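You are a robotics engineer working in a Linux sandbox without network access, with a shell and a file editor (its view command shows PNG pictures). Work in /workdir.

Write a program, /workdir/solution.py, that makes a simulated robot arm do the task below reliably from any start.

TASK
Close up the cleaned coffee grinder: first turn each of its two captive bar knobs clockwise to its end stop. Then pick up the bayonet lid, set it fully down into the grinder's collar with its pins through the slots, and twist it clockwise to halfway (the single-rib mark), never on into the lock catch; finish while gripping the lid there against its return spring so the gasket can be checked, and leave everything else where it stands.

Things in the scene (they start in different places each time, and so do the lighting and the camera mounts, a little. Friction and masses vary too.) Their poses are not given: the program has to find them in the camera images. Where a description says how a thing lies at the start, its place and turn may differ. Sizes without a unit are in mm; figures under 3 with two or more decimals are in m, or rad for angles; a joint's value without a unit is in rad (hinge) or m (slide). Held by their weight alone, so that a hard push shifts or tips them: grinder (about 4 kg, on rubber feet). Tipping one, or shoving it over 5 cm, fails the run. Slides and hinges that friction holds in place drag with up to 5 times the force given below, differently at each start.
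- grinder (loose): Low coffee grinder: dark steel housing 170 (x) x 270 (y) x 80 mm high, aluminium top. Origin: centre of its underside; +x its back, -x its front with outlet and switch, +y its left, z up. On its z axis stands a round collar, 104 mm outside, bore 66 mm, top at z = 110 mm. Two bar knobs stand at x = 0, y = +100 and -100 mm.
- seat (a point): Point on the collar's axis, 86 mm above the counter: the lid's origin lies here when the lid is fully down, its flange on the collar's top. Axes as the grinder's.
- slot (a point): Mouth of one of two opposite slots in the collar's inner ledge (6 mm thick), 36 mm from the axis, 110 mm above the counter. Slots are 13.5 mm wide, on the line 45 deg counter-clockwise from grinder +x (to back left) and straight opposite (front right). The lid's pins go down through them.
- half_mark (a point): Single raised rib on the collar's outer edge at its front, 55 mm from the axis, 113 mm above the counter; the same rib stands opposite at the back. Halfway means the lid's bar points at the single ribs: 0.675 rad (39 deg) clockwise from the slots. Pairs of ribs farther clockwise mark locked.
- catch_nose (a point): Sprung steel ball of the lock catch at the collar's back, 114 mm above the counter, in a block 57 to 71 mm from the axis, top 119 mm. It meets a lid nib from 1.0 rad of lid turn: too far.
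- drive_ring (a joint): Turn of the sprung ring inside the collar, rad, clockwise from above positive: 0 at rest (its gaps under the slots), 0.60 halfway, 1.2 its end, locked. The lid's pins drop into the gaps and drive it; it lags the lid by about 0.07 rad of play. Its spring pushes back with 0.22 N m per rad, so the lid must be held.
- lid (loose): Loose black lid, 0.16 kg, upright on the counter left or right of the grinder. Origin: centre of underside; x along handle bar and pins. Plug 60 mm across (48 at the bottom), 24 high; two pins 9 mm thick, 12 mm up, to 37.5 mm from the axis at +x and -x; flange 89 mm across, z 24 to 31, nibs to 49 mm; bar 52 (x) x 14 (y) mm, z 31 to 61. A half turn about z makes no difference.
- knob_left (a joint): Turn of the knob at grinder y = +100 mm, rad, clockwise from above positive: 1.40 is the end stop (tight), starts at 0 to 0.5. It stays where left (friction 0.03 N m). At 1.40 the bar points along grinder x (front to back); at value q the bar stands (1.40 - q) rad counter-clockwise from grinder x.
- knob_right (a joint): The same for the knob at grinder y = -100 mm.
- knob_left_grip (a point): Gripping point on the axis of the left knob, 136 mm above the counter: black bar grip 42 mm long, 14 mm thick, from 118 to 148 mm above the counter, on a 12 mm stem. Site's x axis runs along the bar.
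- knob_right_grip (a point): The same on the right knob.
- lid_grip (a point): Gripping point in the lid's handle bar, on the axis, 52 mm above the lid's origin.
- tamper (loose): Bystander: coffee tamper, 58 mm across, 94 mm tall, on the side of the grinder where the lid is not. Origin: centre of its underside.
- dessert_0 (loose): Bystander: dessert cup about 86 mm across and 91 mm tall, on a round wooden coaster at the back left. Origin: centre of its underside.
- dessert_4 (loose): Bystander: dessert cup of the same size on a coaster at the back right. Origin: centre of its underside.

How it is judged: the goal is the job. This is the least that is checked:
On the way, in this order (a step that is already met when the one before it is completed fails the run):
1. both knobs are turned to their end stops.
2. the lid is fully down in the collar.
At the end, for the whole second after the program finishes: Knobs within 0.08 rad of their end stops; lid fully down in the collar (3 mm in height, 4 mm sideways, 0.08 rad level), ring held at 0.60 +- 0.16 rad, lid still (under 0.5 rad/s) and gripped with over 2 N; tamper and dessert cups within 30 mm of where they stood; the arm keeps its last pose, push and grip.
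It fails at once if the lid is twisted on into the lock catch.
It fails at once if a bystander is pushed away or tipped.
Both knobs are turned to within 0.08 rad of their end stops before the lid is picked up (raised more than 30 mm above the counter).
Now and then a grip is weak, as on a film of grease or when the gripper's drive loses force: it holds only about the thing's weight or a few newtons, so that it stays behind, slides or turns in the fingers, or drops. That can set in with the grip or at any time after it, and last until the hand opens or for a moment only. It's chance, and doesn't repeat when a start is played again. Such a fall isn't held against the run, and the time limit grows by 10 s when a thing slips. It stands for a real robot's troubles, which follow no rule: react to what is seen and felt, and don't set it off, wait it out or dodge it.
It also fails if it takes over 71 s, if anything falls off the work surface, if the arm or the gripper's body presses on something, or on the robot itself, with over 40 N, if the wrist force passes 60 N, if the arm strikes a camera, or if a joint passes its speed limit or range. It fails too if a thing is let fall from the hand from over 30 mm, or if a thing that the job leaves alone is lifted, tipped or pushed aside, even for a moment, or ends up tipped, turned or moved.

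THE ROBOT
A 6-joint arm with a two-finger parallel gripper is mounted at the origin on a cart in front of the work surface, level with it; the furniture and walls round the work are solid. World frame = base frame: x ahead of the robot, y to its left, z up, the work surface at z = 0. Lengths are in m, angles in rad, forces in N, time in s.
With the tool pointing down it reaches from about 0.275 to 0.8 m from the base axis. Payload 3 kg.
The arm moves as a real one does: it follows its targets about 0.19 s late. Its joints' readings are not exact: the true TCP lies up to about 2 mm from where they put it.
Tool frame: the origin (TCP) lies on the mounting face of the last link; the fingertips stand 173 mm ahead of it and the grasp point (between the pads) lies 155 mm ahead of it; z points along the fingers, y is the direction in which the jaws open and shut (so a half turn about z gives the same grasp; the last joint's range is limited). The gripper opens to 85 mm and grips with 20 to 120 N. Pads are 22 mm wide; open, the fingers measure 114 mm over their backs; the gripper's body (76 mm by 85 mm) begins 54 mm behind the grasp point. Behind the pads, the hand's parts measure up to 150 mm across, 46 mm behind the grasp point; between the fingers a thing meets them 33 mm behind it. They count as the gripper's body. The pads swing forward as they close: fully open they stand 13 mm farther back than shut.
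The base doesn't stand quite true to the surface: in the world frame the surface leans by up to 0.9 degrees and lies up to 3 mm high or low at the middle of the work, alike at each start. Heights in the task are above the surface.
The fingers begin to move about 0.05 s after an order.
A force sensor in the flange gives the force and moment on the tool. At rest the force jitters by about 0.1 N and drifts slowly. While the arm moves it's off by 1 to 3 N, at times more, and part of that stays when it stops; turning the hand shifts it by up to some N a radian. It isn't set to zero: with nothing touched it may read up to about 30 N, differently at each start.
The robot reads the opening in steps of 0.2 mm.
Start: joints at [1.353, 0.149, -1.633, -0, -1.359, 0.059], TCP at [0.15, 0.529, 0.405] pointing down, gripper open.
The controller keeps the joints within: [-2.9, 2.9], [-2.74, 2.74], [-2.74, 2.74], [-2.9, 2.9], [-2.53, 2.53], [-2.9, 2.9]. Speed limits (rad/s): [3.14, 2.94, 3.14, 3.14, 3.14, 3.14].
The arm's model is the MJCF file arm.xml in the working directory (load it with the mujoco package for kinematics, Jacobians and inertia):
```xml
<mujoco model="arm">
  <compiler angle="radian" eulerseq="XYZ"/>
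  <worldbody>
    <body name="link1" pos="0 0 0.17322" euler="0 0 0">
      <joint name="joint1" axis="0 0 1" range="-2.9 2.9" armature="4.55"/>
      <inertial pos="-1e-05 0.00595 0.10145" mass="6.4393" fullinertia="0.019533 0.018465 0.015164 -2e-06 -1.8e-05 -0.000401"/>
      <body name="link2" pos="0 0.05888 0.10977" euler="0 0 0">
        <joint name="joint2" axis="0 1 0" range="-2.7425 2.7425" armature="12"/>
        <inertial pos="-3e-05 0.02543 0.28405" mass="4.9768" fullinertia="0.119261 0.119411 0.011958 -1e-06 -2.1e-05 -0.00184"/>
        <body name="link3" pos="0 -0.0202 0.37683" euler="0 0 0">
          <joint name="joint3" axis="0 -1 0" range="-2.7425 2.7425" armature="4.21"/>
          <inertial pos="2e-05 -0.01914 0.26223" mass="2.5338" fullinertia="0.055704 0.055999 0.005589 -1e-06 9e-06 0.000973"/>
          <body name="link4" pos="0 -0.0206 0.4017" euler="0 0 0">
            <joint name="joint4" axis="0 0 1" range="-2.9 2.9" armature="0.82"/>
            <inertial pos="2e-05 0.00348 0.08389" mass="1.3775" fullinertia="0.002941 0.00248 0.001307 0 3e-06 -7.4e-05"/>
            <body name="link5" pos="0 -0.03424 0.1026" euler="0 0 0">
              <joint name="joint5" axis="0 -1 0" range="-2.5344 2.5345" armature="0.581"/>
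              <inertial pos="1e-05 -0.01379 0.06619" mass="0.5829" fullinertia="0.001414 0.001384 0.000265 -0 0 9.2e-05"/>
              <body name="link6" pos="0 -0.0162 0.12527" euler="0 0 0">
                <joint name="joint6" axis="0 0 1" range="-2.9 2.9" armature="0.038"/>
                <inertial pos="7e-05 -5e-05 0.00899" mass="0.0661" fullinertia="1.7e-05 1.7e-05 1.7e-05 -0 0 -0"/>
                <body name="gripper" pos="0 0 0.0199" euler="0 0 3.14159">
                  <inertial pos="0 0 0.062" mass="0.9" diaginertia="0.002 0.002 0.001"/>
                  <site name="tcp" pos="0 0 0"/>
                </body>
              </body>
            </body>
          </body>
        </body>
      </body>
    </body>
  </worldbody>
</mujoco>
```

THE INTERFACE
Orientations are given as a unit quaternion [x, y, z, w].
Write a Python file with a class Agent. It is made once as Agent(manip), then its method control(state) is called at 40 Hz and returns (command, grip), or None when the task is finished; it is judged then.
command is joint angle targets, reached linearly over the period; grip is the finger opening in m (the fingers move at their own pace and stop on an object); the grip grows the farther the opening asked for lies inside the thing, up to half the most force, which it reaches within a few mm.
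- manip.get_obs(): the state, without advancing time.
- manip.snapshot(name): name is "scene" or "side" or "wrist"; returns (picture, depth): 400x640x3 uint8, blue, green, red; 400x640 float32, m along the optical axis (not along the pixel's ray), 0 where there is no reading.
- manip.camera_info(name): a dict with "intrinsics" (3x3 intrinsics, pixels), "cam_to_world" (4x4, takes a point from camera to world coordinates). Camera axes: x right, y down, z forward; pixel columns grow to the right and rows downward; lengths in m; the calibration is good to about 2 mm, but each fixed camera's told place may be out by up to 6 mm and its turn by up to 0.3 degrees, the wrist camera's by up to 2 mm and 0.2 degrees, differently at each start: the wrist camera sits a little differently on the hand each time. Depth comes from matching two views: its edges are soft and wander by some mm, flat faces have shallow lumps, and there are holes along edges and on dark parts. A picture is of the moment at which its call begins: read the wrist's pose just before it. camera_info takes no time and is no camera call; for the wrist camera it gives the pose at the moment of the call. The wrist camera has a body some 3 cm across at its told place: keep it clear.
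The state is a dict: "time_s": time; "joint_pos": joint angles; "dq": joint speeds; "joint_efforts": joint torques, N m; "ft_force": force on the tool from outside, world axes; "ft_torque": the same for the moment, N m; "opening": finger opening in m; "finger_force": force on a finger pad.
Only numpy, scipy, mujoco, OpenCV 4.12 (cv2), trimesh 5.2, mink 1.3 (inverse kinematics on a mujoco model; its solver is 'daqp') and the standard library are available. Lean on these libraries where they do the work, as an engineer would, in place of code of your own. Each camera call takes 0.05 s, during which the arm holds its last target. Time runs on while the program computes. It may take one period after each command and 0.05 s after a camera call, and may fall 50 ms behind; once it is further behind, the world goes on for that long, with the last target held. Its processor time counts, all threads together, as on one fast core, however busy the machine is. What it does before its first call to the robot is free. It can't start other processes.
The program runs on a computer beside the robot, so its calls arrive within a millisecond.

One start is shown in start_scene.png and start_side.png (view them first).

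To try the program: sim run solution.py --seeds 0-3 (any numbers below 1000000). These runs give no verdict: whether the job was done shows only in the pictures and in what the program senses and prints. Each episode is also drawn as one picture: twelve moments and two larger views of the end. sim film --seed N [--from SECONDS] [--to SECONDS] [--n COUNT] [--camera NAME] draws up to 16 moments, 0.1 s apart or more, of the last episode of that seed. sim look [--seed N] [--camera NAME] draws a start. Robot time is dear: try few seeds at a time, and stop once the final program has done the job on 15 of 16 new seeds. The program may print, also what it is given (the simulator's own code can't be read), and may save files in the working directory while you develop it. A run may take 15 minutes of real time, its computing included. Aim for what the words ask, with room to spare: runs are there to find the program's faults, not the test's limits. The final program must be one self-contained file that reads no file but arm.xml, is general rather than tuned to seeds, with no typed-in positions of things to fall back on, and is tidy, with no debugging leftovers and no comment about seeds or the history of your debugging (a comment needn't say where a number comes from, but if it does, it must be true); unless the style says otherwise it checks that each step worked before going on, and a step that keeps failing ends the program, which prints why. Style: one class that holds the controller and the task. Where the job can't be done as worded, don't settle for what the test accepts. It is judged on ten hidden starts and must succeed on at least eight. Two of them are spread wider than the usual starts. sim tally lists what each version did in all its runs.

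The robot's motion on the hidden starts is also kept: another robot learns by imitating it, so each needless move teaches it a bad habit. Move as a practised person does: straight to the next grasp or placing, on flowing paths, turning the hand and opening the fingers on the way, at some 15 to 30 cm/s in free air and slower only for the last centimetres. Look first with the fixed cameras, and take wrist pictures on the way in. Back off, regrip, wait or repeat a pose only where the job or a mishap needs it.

View /workdir/start_scene.png

View /workdir/start_side.png

```bash
cd /workdir; ls -la; sim --help; sim run --help; sim look --help; sim film --help; nproc; python -V
```

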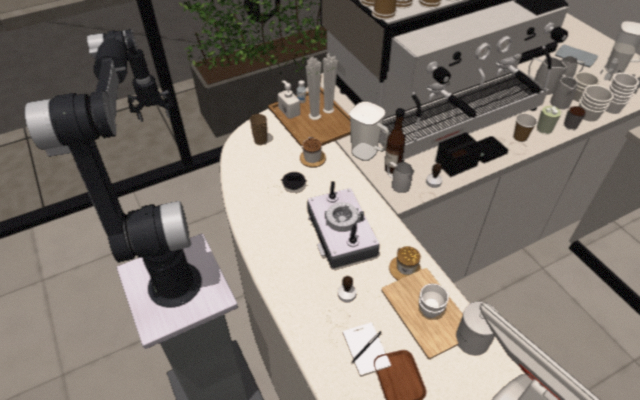

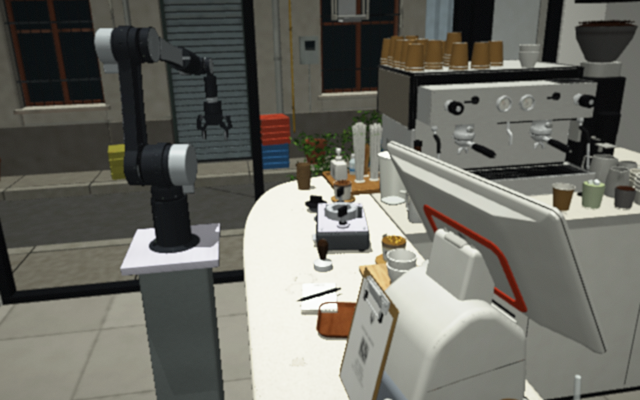

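```text
total 744
drwxr-xr-x  3 agent agent   4096 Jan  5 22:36 .
drwxr-xr-x 23 root  root    4096 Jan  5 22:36 ..
-rw-r--r--  1 agent agent   2083 Jan  1  1970 arm.xml
drwxr-xr-x  2 agent agent   4096 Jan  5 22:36 pics
-rw-r--r--  1 agent agent 417583 Jan  1  1970 start_scene.png
-rw-r--r--  1 agent agent 324630 Jan  1  1970 start_side.png
usage: sim [-h] {run,look,film,tally} ...

positional arguments:
  {run,look,film,tally}

options:
  -h, --help            show this help message and exit
usage: sim run [-h] [--seeds SEEDS] [--film] program

positional arguments:
  program

options:
  -h, --help     show this help message and exit
  --seeds SEEDS
  --film
usage: sim look [-h] [--seed SEED] [--camera CAMERA]

options:
  -h, --help       show this help message and exit
  --seed SEED
  --camera CAMERA
usage: sim film [-h] [--seed SEED] [--from START] [--to STOP] [--n N]
                [--camera CAMERA]

options:
  -h, --help       show this help message and exit
  --seed SEED
  --from START
  --to STOP
  --n N
  --camera CAMERA
4
Python 3.13.15
```

```bash
cd /workdir; mkdir -p data; cat > grab0.py <<'E'
import numpy as np, pickle, time
class Agent:
    def __init__(s, m): s.m=m
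    def control(s, st):
        d={'st':st}
        for n in ('scene','side','wrist'):
            d[n]=(s.m.camera_info(n),)+tuple(s.m.snapshot(n))
        d['scene2']=s.m.snapshot('scene')
        f='data/start_%d.pkl'%(time.time()*1000)
        pickle.dump(d,open(f,'wb')); print(f)
        np.set_printoptions(precision=4,suppress=True)
        print(st)
        for n in ('scene','side','wrist'): print(n,d[n][0])
        return None
E
sim run grab0.py --seeds 0-7; ls data pics
```

```text
seed 0: ran (1.5 s)
  peaks (forces smoothed over 0.04 s; joint_speed as a share of its limit): {'wrist_N': 0.03, 'joint_speed': 0.0}
  printed:
    data/start_1799188703306.pkl
    {'time_s': 0.0, 'joint_pos': array([ 1.3529,  0.1496, -1.6335,  0.0001, -1.3595,  0.0589]), 'dq': array([ 0.0004, -0.0004, -0.0006,  0.0002, -0.0017, -0.0002]), 'joint_efforts': array([ -0.1219, -34.1486,  20.2094,  -0.7057,   0.0139,   0.0034]), 'ft_force': array([  6.0423,  11.2707, -18.8565]), 'ft_torque': array([ 0.2894, -0.3618, -0.1226]), 'finger_force': 0.0, 'opening': 0.08549}
    scene {'intrinsics': array([[521.3643,   0.    , 315.9667],
           [  0.    , 521.3643, 203.4808],
           [  0.    ,   0.    ,   1.    ]]), 'cam_to_world': array([[ 0.8919, -0.3521,  0.2839,  0.0069],
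           [-0.4517, -0.6603,  0.6   , -1.0143],
           [-0.0237, -0.6633, -0.7479,  1.3897],
           [ 0.    ,  0.    ,  0.    ,  1.    ]])}
    side {'intrinsics': array([[513.2466,   0.    , 316.0328],
           [  0.    , 513.2466, 193.0197],
           [  0.    ,   0.    ,   1.    ]]), 'cam_to_world': array([[ 0.9853, -0.0783,  0.1518,  0.229 ],
           [-0.1688, -0.313 ,  0.9346, -1.6776],
           [-0.0257, -0.9465, -0.3216,  0.6915],
           [ 0.    ,  0.    ,  0.    ,  1.    ]])}
    wrist {'intrinsics': array([[297.4738,   0.    , 320.8397],
           [  0.    , 297.4738, 197.3756],
           [  0.    ,   0.    ,   1.    ]]), 'cam_to_world': array([[ 0.9621, -0.2592, -0.0852,  0.1832],
           [-0.2729, -0.9145, -0.2988,  0.602 ],
           [-0.0004,  0.3107, -0.9505,  0.3729],
           [ 0.    ,  0.    ,  0.    ,  1.    ]])}
seed 1: ran (1.5 s)
  peaks (forces smoothed over 0.04 s; joint_speed as a share of its limit): {'wrist_N': 0.03, 'joint_speed': 0.0}
  printed:
    data/start_1799188703082.pkl
    {'time_s': 0.0, 'joint_pos': array([ 1.3529,  0.1496, -1.6335,  0.0001, -1.3595,  0.0589]), 'dq': array([-0.0003,  0.0001, -0.0005,  0.0006,  0.0001,  0.0006]), 'joint_efforts': array([ -0.12  , -34.1597,  20.2136,  -0.7044,   0.0232,   0.0079]), 'ft_force': array([  1.5837, -10.9889,  -4.869 ]), 'ft_torque': array([-0.1166,  0.0414, -0.1183]), 'finger_force': 0.0, 'opening': 0.08549}
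    scene {'intrinsics': array([[521.3643,   0.    , 315.9667],
           [  0.    , 521.3643, 203.4808],
           [  0.    ,   0.    ,   1.    ]]), 'cam_to_world': array([[ 0.8957, -0.333 ,  0.2948,  0.0231],
           [-0.4447, -0.6667,  0.5981, -0.9959],
           [-0.0026, -0.6668, -0.7453,  1.3921],
           [ 0.    ,  0.    ,  0.    ,  1.    ]])}
    side {'intrinsics': array([[513.2466,   0.    , 316.0328],
           [  0.    , 513.2466, 193.0197],
           [  0.    ,   0.    ,   1.    ]]), 'cam_to_world': array([[ 0.9873, -0.068 ,  0.1436,  0.2467],
           [-0.1582, -0.3392,  0.9273, -1.6724],
           [-0.0143, -0.9383, -0.3456,  0.7145],
           [ 0.    ,  0.    ,  0.    ,  1.    ]])}
    wrist {'intrinsics': array([[297.4738,   0.    , 320.8397],
           [  0.    , 297.4738, 197.3756],
           [  0.    ,   0.    ,   1.    ]]), 'cam_to_world': array([[ 0.9621, -0.2592, -0.0852,  0.1832],
           [-0.2729, -0.9145, -0.2988,  0.602 ],
           [-0.0004,  0.3107, -0.9505,  0.3729],
           [ 0.    ,  0.    ,  0.    ,  1.    ]])}
seed 2: ran (1.5 s)
  peaks (forces smoothed over 0.04 s; joint_speed as a share of its limit): {'wrist_N': 0.03, 'joint_speed': 0.0}
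  printed:
    data/start_1799188703085.pkl
    {'time_s': 0.0, 'joint_pos': array([ 1.3529,  0.1496, -1.6335,  0.0001, -1.3595,  0.0589]), 'dq': array([-0.0004, -0.0005,  0.0009,  0.001 , -0.0004, -0.0009]), 'joint_efforts': array([ -0.1218, -34.1671,  20.2091,  -0.7058,   0.0147,  -0.0061]), 'ft_force': array([ -0.4548,  -3.9866, -16.2472]), 'ft_torque': array([ 0.1246,  0.2286, -0.0584]), 'finger_force': 0.0, 'opening': 0.08549}
    scene {'intrinsics': array([[521.3643,   0.    , 315.9667],
           [  0.    , 521.3643, 203.4808],
           [  0.    ,   0.    ,   1.    ]]), 'cam_to_world': array([[ 0.9003, -0.3247,  0.2898,  0.0023],
           [-0.4352, -0.6753,  0.5955, -1.0145],
           [ 0.0024, -0.6622, -0.7493,  1.3983],
           [ 0.    ,  0.    ,  0.    ,  1.    ]])}
    side {'intrinsics': array([[513.2466,   0.    , 316.0328],
           [  0.    , 513.2466, 193.0197],
           [  0.    ,   0.    ,   1.    ]]), 'cam_to_world': array([[ 0.9867, -0.0703,  0.1463,  0.2518],
           [-0.1611, -0.3126,  0.9361, -1.6775],
           [-0.0201, -0.9473, -0.3198,  0.7096],
           [ 0.    ,  0.    ,  0.    ,  1.    ]])}
    wrist {'intrinsics': array([[297.4738,   0.    , 320.8397],
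           [  0.    , 297.4738, 197.3756],
           [  0.    ,   0.    ,   1.    ]]), 'cam_to_world': array([[ 0.9621, -0.2592, -0.0852,  0.1832],
           [-0.2729, -0.9145, -0.2988,  0.602 ],
           [-0.0004,  0.3107, -0.9505,  0.3729],
           [ 0.    ,  0.    ,  0.    ,  1.    ]])}
seed 3: ran (1.5 s)
  peaks (forces smoothed over 0.04 s; joint_speed as a share of its limit): {'wrist_N': 0.03, 'joint_speed': 0.0}
  printed:
    data/start_1799188703409.pkl
    {'time_s': 0.0, 'joint_pos': array([ 1.3529,  0.1496, -1.6335,  0.0001, -1.3595,  0.0589]), 'dq': array([-0.0005,  0.0004,  0.0004,  0.0011, -0.0011, -0.0007]), 'joint_efforts': array([ -0.1289, -34.1796,  20.2072,  -0.6964,   0.0186,  -0.0012]), 'ft_force': array([5.3941, 0.1505, 0.84  ]), 'ft_torque': array([ 0.0015, -0.0713, -0.0335]), 'finger_force': 0.0, 'opening': 0.08549}
    scene {'intrinsics': array([[521.3643,   0.    , 315.9667],
           [  0.    , 521.3643, 203.4808],
           [  0.    ,   0.    ,   1.    ]]), 'cam_to_world': array([[ 0.9116, -0.2961,  0.2852,  0.0119],
           [-0.4107, -0.6857,  0.6009, -1.0028],
           [ 0.0177, -0.6649, -0.7467,  1.4024],
           [ 0.    ,  0.    ,  0.    ,  1.    ]])}
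    side {'intrinsics': array([[513.2466,   0.    , 316.0328],
           [  0.    , 513.2466, 193.0197],
           [  0.    ,   0.    ,   1.    ]]), 'cam_to_world': array([[ 0.987 , -0.0312,  0.1577,  0.2287],
           [-0.159 , -0.3355,  0.9285, -1.6799],
           [ 0.0239, -0.9415, -0.3361,  0.7065],
           [ 0.    ,  0.    ,  0.    ,  1.    ]])}
    wrist {'intrinsics': array([[297.4738,   0.    , 320.8397],
           [  0.    , 297.4738, 197.3756],
           [  0.    ,   0.    ,   1.    ]]), 'cam_to_world': array([[ 0.9621, -0.2592, -0.0852,  0.1832],
           [-0.2729, -0.9145, -0.2988,  0.602 ],
           [-0.0004,  0.3107, -0.9505,  0.3729],
           [ 0.    ,  0.    ,  0.    ,  1.    ]])}
seed 4: ran (1.5 s)
  peaks (forces smoothed over 0.04 s; joint_speed as a share of its limit): {'wrist_N': 0.03, 'joint_speed': 0.0}
  printed:
    data/start_1799188711348.pkl
    {'time_s': 0.0, 'joint_pos': array([ 1.3529,  0.1496, -1.6335,  0.0001, -1.3595,  0.0589]), 'dq': array([-0.0002,  0.0001,  0.    ,  0.0002, -0.0014,  0.    ]), 'joint_efforts': array([ -0.1233, -34.1737,  20.2072,  -0.7025,   0.0071,  -0.0046]), 'ft_force': array([-13.6199,  -1.2957,  -4.0298]), 'ft_torque': array([ 0.0059,  0.4274, -0.144 ]), 'finger_force': 0.0, 'opening': 0.08549}
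    scene {'intrinsics': array([[521.3643,   0.    , 315.9667],
           [  0.    , 521.3643, 203.4808],
           [  0.    ,   0.    ,   1.    ]]), 'cam_to_world': array([[ 0.8989, -0.3323,  0.2856,  0.0184],
           [-0.4382, -0.6833,  0.584 , -0.9919],
           [ 0.0011, -0.6501, -0.7598,  1.4138],
           [ 0.    ,  0.    ,  0.    ,  1.    ]])}
    side {'intrinsics': array([[513.2466,   0.    , 316.0328],
           [  0.    , 513.2466, 193.0197],
           [  0.    ,   0.    ,   1.    ]]), 'cam_to_world': array([[ 0.9871, -0.0366,  0.1562,  0.2357],
           [-0.1595, -0.3282,  0.931 , -1.6711],
           [ 0.0172, -0.9439, -0.3298,  0.7151],
           [ 0.    ,  0.    ,  0.    ,  1.    ]])}
    wrist {'intrinsics': array([[297.4738,   0.    , 320.8397],
           [  0.    , 297.4738, 197.3756],
           [  0.    ,   0.    ,   1.    ]]), 'cam_to_world': array([[ 0.9621, -0.2592, -0.0852,  0.1832],
           [-0.2729, -0.9145, -0.2988,  0.602 ],
           [-0.0004,  0.3107, -0.9505,  0.3729],
           [ 0.    ,  0.    ,  0.    ,  1.    ]])}
seed 5: ran (1.5 s)
  peaks (forces smoothed over 0.04 s; joint_speed as a share of its limit): {'wrist_N': 0.03, 'joint_speed': 0.0}
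  printed:
    data/start_1799188711223.pkl
    {'time_s': 0.0, 'joint_pos': array([ 1.3529,  0.1496, -1.6335,  0.0001, -1.3595,  0.0589]), 'dq': array([ 0.0002,  0.0009, -0.0002, -0.0002, -0.0007, -0.0002]), 'joint_efforts': array([ -0.1225, -34.1892,  20.1987,  -0.6986,   0.0048,   0.0039]), 'ft_force': array([  2.4366, -13.2047,  -2.6335]), 'ft_torque': array([-0.7846, -0.2544,  0.5406]), 'finger_force': 0.0, 'opening': 0.08549}
    scene {'intrinsics': array([[521.3643,   0.    , 315.9667],
           [  0.    , 521.3643, 203.4808],
           [  0.    ,   0.    ,   1.    ]]), 'cam_to_world': array([[ 0.8879, -0.3476,  0.3014,  0.0138],
           [-0.46  , -0.6557,  0.5987, -0.9866],
           [-0.0105, -0.6703, -0.7421,  1.3907],
           [ 0.    ,  0.    ,  0.    ,  1.    ]])}
    side {'intrinsics': array([[513.2466,   0.    , 316.0328],
           [  0.    , 513.2466, 193.0197],
           [  0.    ,   0.    ,   1.    ]]), 'cam_to_world': array([[ 0.9888, -0.0694,  0.1322,  0.2576],
           [-0.1475, -0.3165,  0.937 , -1.6827],
           [-0.0232, -0.946 , -0.3232,  0.7004],
           [ 0.    ,  0.    ,  0.    ,  1.    ]])}
    wrist {'intrinsics': array([[297.4738,   0.    , 320.8397],
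           [  0.    , 297.4738, 197.3756],
           [  0.    ,   0.    ,   1.    ]]), 'cam_to_world': array([[ 0.9621, -0.2592, -0.0852,  0.1832],
           [-0.2729, -0.9145, -0.2988,  0.602 ],
           [-0.0004,  0.3107, -0.9505,  0.3729],
           [ 0.    ,  0.    ,  0.    ,  1.    ]])}
seed 6: ran (1.5 s)
  peaks (forces smoothed over 0.04 s; joint_speed as a share of its limit): {'wrist_N': 0.03, 'joint_speed': 0.0}
  printed:
    data/start_1799188711328.pkl
    {'time_s': 0.0, 'joint_pos': array([ 1.3529,  0.1496, -1.6335,  0.0001, -1.3595,  0.0589]), 'dq': array([-0.0006,  0.0007,  0.0004,  0.0001, -0.0013,  0.0001]), 'joint_efforts': array([ -0.1259, -34.1746,  20.2085,  -0.6946,   0.0227,   0.0038]), 'ft_force': array([-5.7418, 15.1072,  1.6534]), 'ft_torque': array([0.3978, 0.1282, 0.151 ]), 'finger_force': 0.0, 'opening': 0.08549}
    scene {'intrinsics': array([[521.3643,   0.    , 315.9667],
           [  0.    , 521.3643, 203.4808],
           [  0.    ,   0.    ,   1.    ]]), 'cam_to_world': array([[ 0.8923, -0.3472,  0.2886,  0.0248],
           [-0.4513, -0.667 ,  0.5928, -0.9862],
           [-0.0133, -0.6592, -0.7519,  1.4147],
           [ 0.    ,  0.    ,  0.    ,  1.    ]])}
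    side {'intrinsics': array([[513.2466,   0.    , 316.0328],
           [  0.    , 513.2466, 193.0197],
           [  0.    ,   0.    ,   1.    ]]), 'cam_to_world': array([[ 0.9871, -0.0511,  0.152 ,  0.232 ],
           [-0.1603, -0.3287,  0.9307, -1.6824],
           [ 0.0024, -0.9431, -0.3326,  0.7157],
           [ 0.    ,  0.    ,  0.    ,  1.    ]])}
    wrist {'intrinsics': array([[297.4738,   0.    , 320.8397],
           [  0.    , 297.4738, 197.3756],
           [  0.    ,   0.    ,   1.    ]]), 'cam_to_world': array([[ 0.9621, -0.2592, -0.0852,  0.1832],
           [-0.2729, -0.9145, -0.2988,  0.602 ],
           [-0.0004,  0.3107, -0.9505,  0.3729],
           [ 0.    ,  0.    ,  0.    ,  1.    ]])}
seed 7: ran (1.5 s)
  peaks (forces smoothed over 0.04 s; joint_speed as a share of its limit): {'wrist_N': 0.03, 'joint_speed': 0.0}
  printed:
    data/start_1799188711770.pkl
    {'time_s': 0.0, 'joint_pos': array([ 1.3529,  0.1496, -1.6335,  0.0001, -1.3595,  0.0589]), 'dq': array([-0.0005, -0.0001,  0.0003,  0.0007, -0.0002, -0.0007]), 'joint_efforts': array([ -0.1235, -34.1651,  20.2017,  -0.6865,   0.0082,  -0.0117]), 'ft_force': array([  3.1964, -10.5896,   1.1319]), 'ft_torque': array([-0.222 , -0.0699,  0.013 ]), 'finger_force': 0.0, 'opening': 0.08549}
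    scene {'intrinsics': array([[521.3643,   0.    , 315.9667],
           [  0.    , 521.3643, 203.4808],
           [  0.    ,   0.    ,   1.    ]]), 'cam_to_world': array([[ 0.8828, -0.3542,  0.3086, -0.007 ],
           [-0.4697, -0.6493,  0.5982, -1.0077],
           [-0.0115, -0.673 , -0.7395,  1.3867],
           [ 0.    ,  0.    ,  0.    ,  1.    ]])}
    side {'intrinsics': array([[513.2466,   0.    , 316.0328],
           [  0.    , 513.2466, 193.0197],
           [  0.    ,   0.    ,   1.    ]]), 'cam_to_world': array([[ 0.9885, -0.0317,  0.148 ,  0.2308],
           [-0.1504, -0.3134,  0.9376, -1.6966],
           [ 0.0167, -0.9491, -0.3146,  0.6859],
           [ 0.    ,  0.    ,  0.    ,  1.    ]])}
    wrist {'intrinsics': array([[297.4738,   0.    , 320.8397],
           [  0.    , 297.4738, 197.3756],
           [  0.    ,   0.    ,   1.    ]]), 'cam_to_world': array([[ 0.9621, -0.2592, -0.0852,  0.1832],
           [-0.2729, -0.9145, -0.2988,  0.602 ],
           [-0.0004,  0.3107, -0.9505,  0.3729],
           [ 0.    ,  0.    ,  0.    ,  1.    ]])}
8 run
data:
start_1799188703082.pkl
start_1799188703085.pkl
start_1799188703306.pkl
start_1799188703409.pkl
start_1799188711223.pkl
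start_1799188711328.pkl
start_1799188711348.pkl
start_1799188711770.pkl

pics:
```

```bash
cd /workdir/data; i=0; for t in 3306 3082 3085 3409 ; do mv start_179918870$t.pkl s$i.pkl; i=$((i+1)); done;  for t in 1348 1223 1328 1770; do mv start_179918871$t.pkl s$i.pkl; i=$((i+1)); done; cd ..
cat > util.py <<'E'
import numpy as np, pickle, cv2
np.set_printoptions(precision=4,suppress=True,linewidth=160)
def cloud(info,depth):
    K=info['intrinsics'];T=info['cam_to_world']
    v,u=np.mgrid[:400,:640]
    P=np.stack([(u-K[0,2])/K[0,0]*depth,(v-K[1,2])/K[1,1]*depth,depth],-1)
    return P@T[:3,:3].T+T[:3,3]
E
cat > v.py <<'E'
from util import *
rows=[];tops=[]
for i in range(8):
    d=pickle.load(open(f'data/s{i}.pkl','rb'))
    info,im,dep=d['scene']
    P=cloud(info,dep)
    h=cv2.applyColorMap(np.clip((P[...,2]+0.02)/0.18*255,0,255).astype(np.uint8),cv2.COLORMAP_TURBO);h[dep==0]=0
    rows.append(cv2.resize(np.hstack([im[120:330,240:440],h[120:330,240:440]]),None,fx=2,fy=2,interpolation=cv2.INTER_NEAREST))
cv2.imwrite('pics/a.png',np.vstack([np.hstack(rows[i:i+2]) for i in range(0,8,2)]))
info,im,dep=d['wrist']
cv2.imwrite('pics/b.png',np.hstack([im,cv2.applyColorMap(np.clip(dep/0.6*255,0,255).astype(np.uint8),cv2.COLORMAP_TURBO)]))
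import mujoco
m=mujoco.MjModel.from_xml_path('arm.xml');D=mujoco.MjData(m);D.qpos[:]=d['st']['joint_pos'];mujoco.mj_forward(m,D)
T=np.eye(4);T[:3,:3]=D.site_xmat[0].reshape(3,3);T[:3,3]=D.site_xpos[0]
print(T,np.linalg.inv(T)@info['cam_to_world'],sep='\n')
E
python v.py
```

View /workdir/pics/a.png

View /workdir/pics/b.png

```text
[[ 0.2733  0.9619 -0.0003  0.1503]
 [ 0.9619 -0.2733 -0.001   0.529 ]
 [-0.0011 -0.     -1.      0.4042]
 [ 0.      0.      0.      1.    ]]
[[ 0.0004 -0.9508 -0.3097  0.0792]
 [ 1.      0.0005 -0.0003  0.0118]
 [ 0.0004 -0.3097  0.9508  0.0311]
 [ 0.      0.      0.      1.    ]]
```

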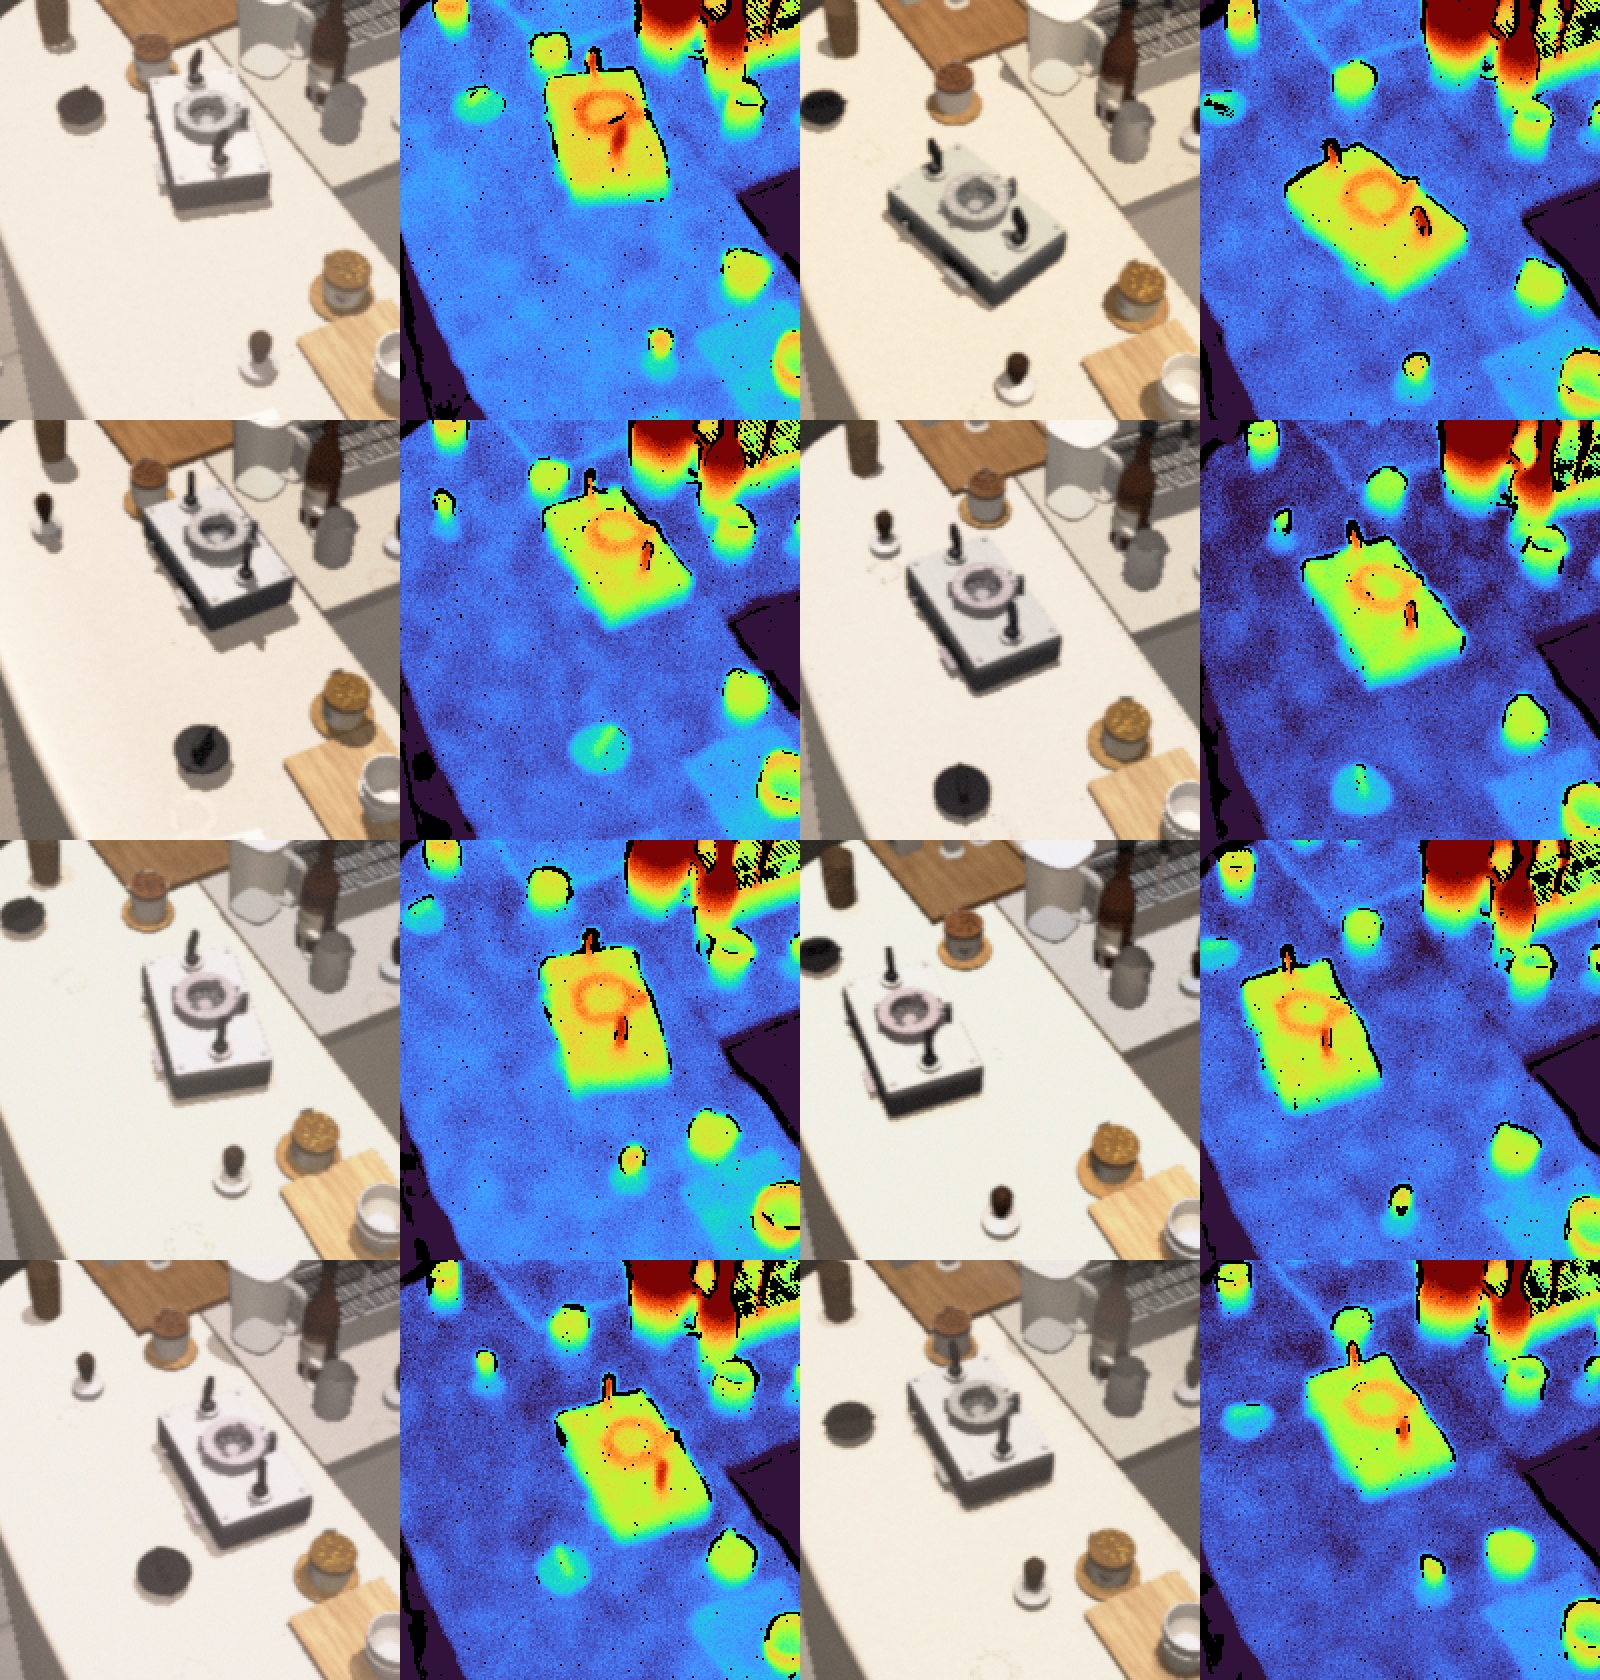

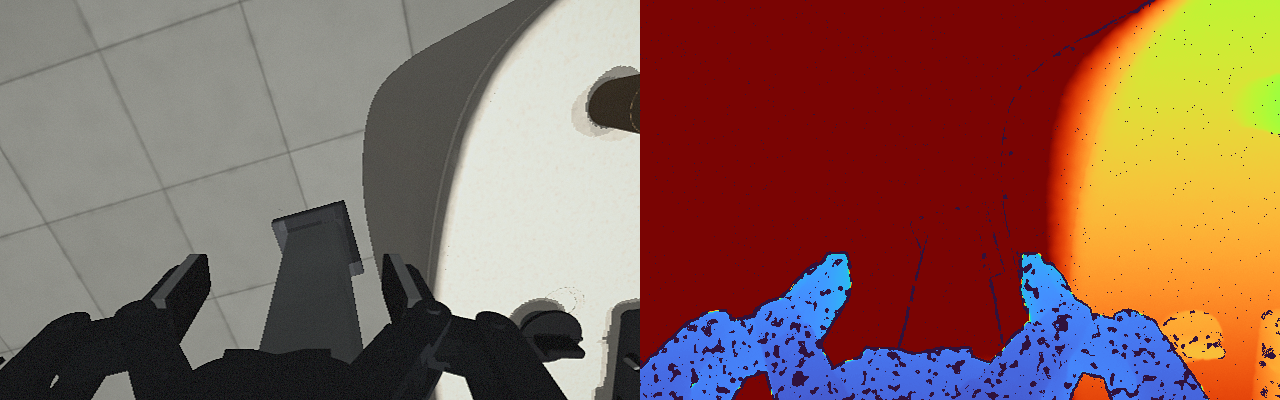

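```bash
cd /workdir; cat > v.py <<'E'
from util import *
tops=[]
for i in range(8):
    d=pickle.load(open(f'data/s{i}.pkl','rb'))
    info,im,dep=d['scene']
    P=cloud(info,dep)[dep>0]; C=im[dep>0]
    o=np.argsort(P[:,2]);P=P[o];C=C[o]
    r=((1.0-P[:,0])/0.004).astype(int);c=((0.7-P[:,1])/0.004).astype(int)
    k=(r>=0)&(r<200)&(c>=0)&(c<350)&(P[:,2]>-0.05)
    H=np.zeros((200,350));H[r[k],c[k]]=P[k,2]+0.03
    h=cv2.applyColorMap(np.clip(H/0.33*255,0,255).astype(np.uint8),cv2.COLORMAP_TURBO)
    h=cv2.resize(h,None,fx=2,fy=2,interpolation=cv2.INTER_NEAREST)
    h[::50]=90;h[:,::50]=90
    tops.append(h)
cv2.imwrite('pics/a.png',np.vstack([np.hstack(tops[i:i+2]) for i in range(0,8,2)]))
E
python v.py
```

View /workdir/pics/a.png

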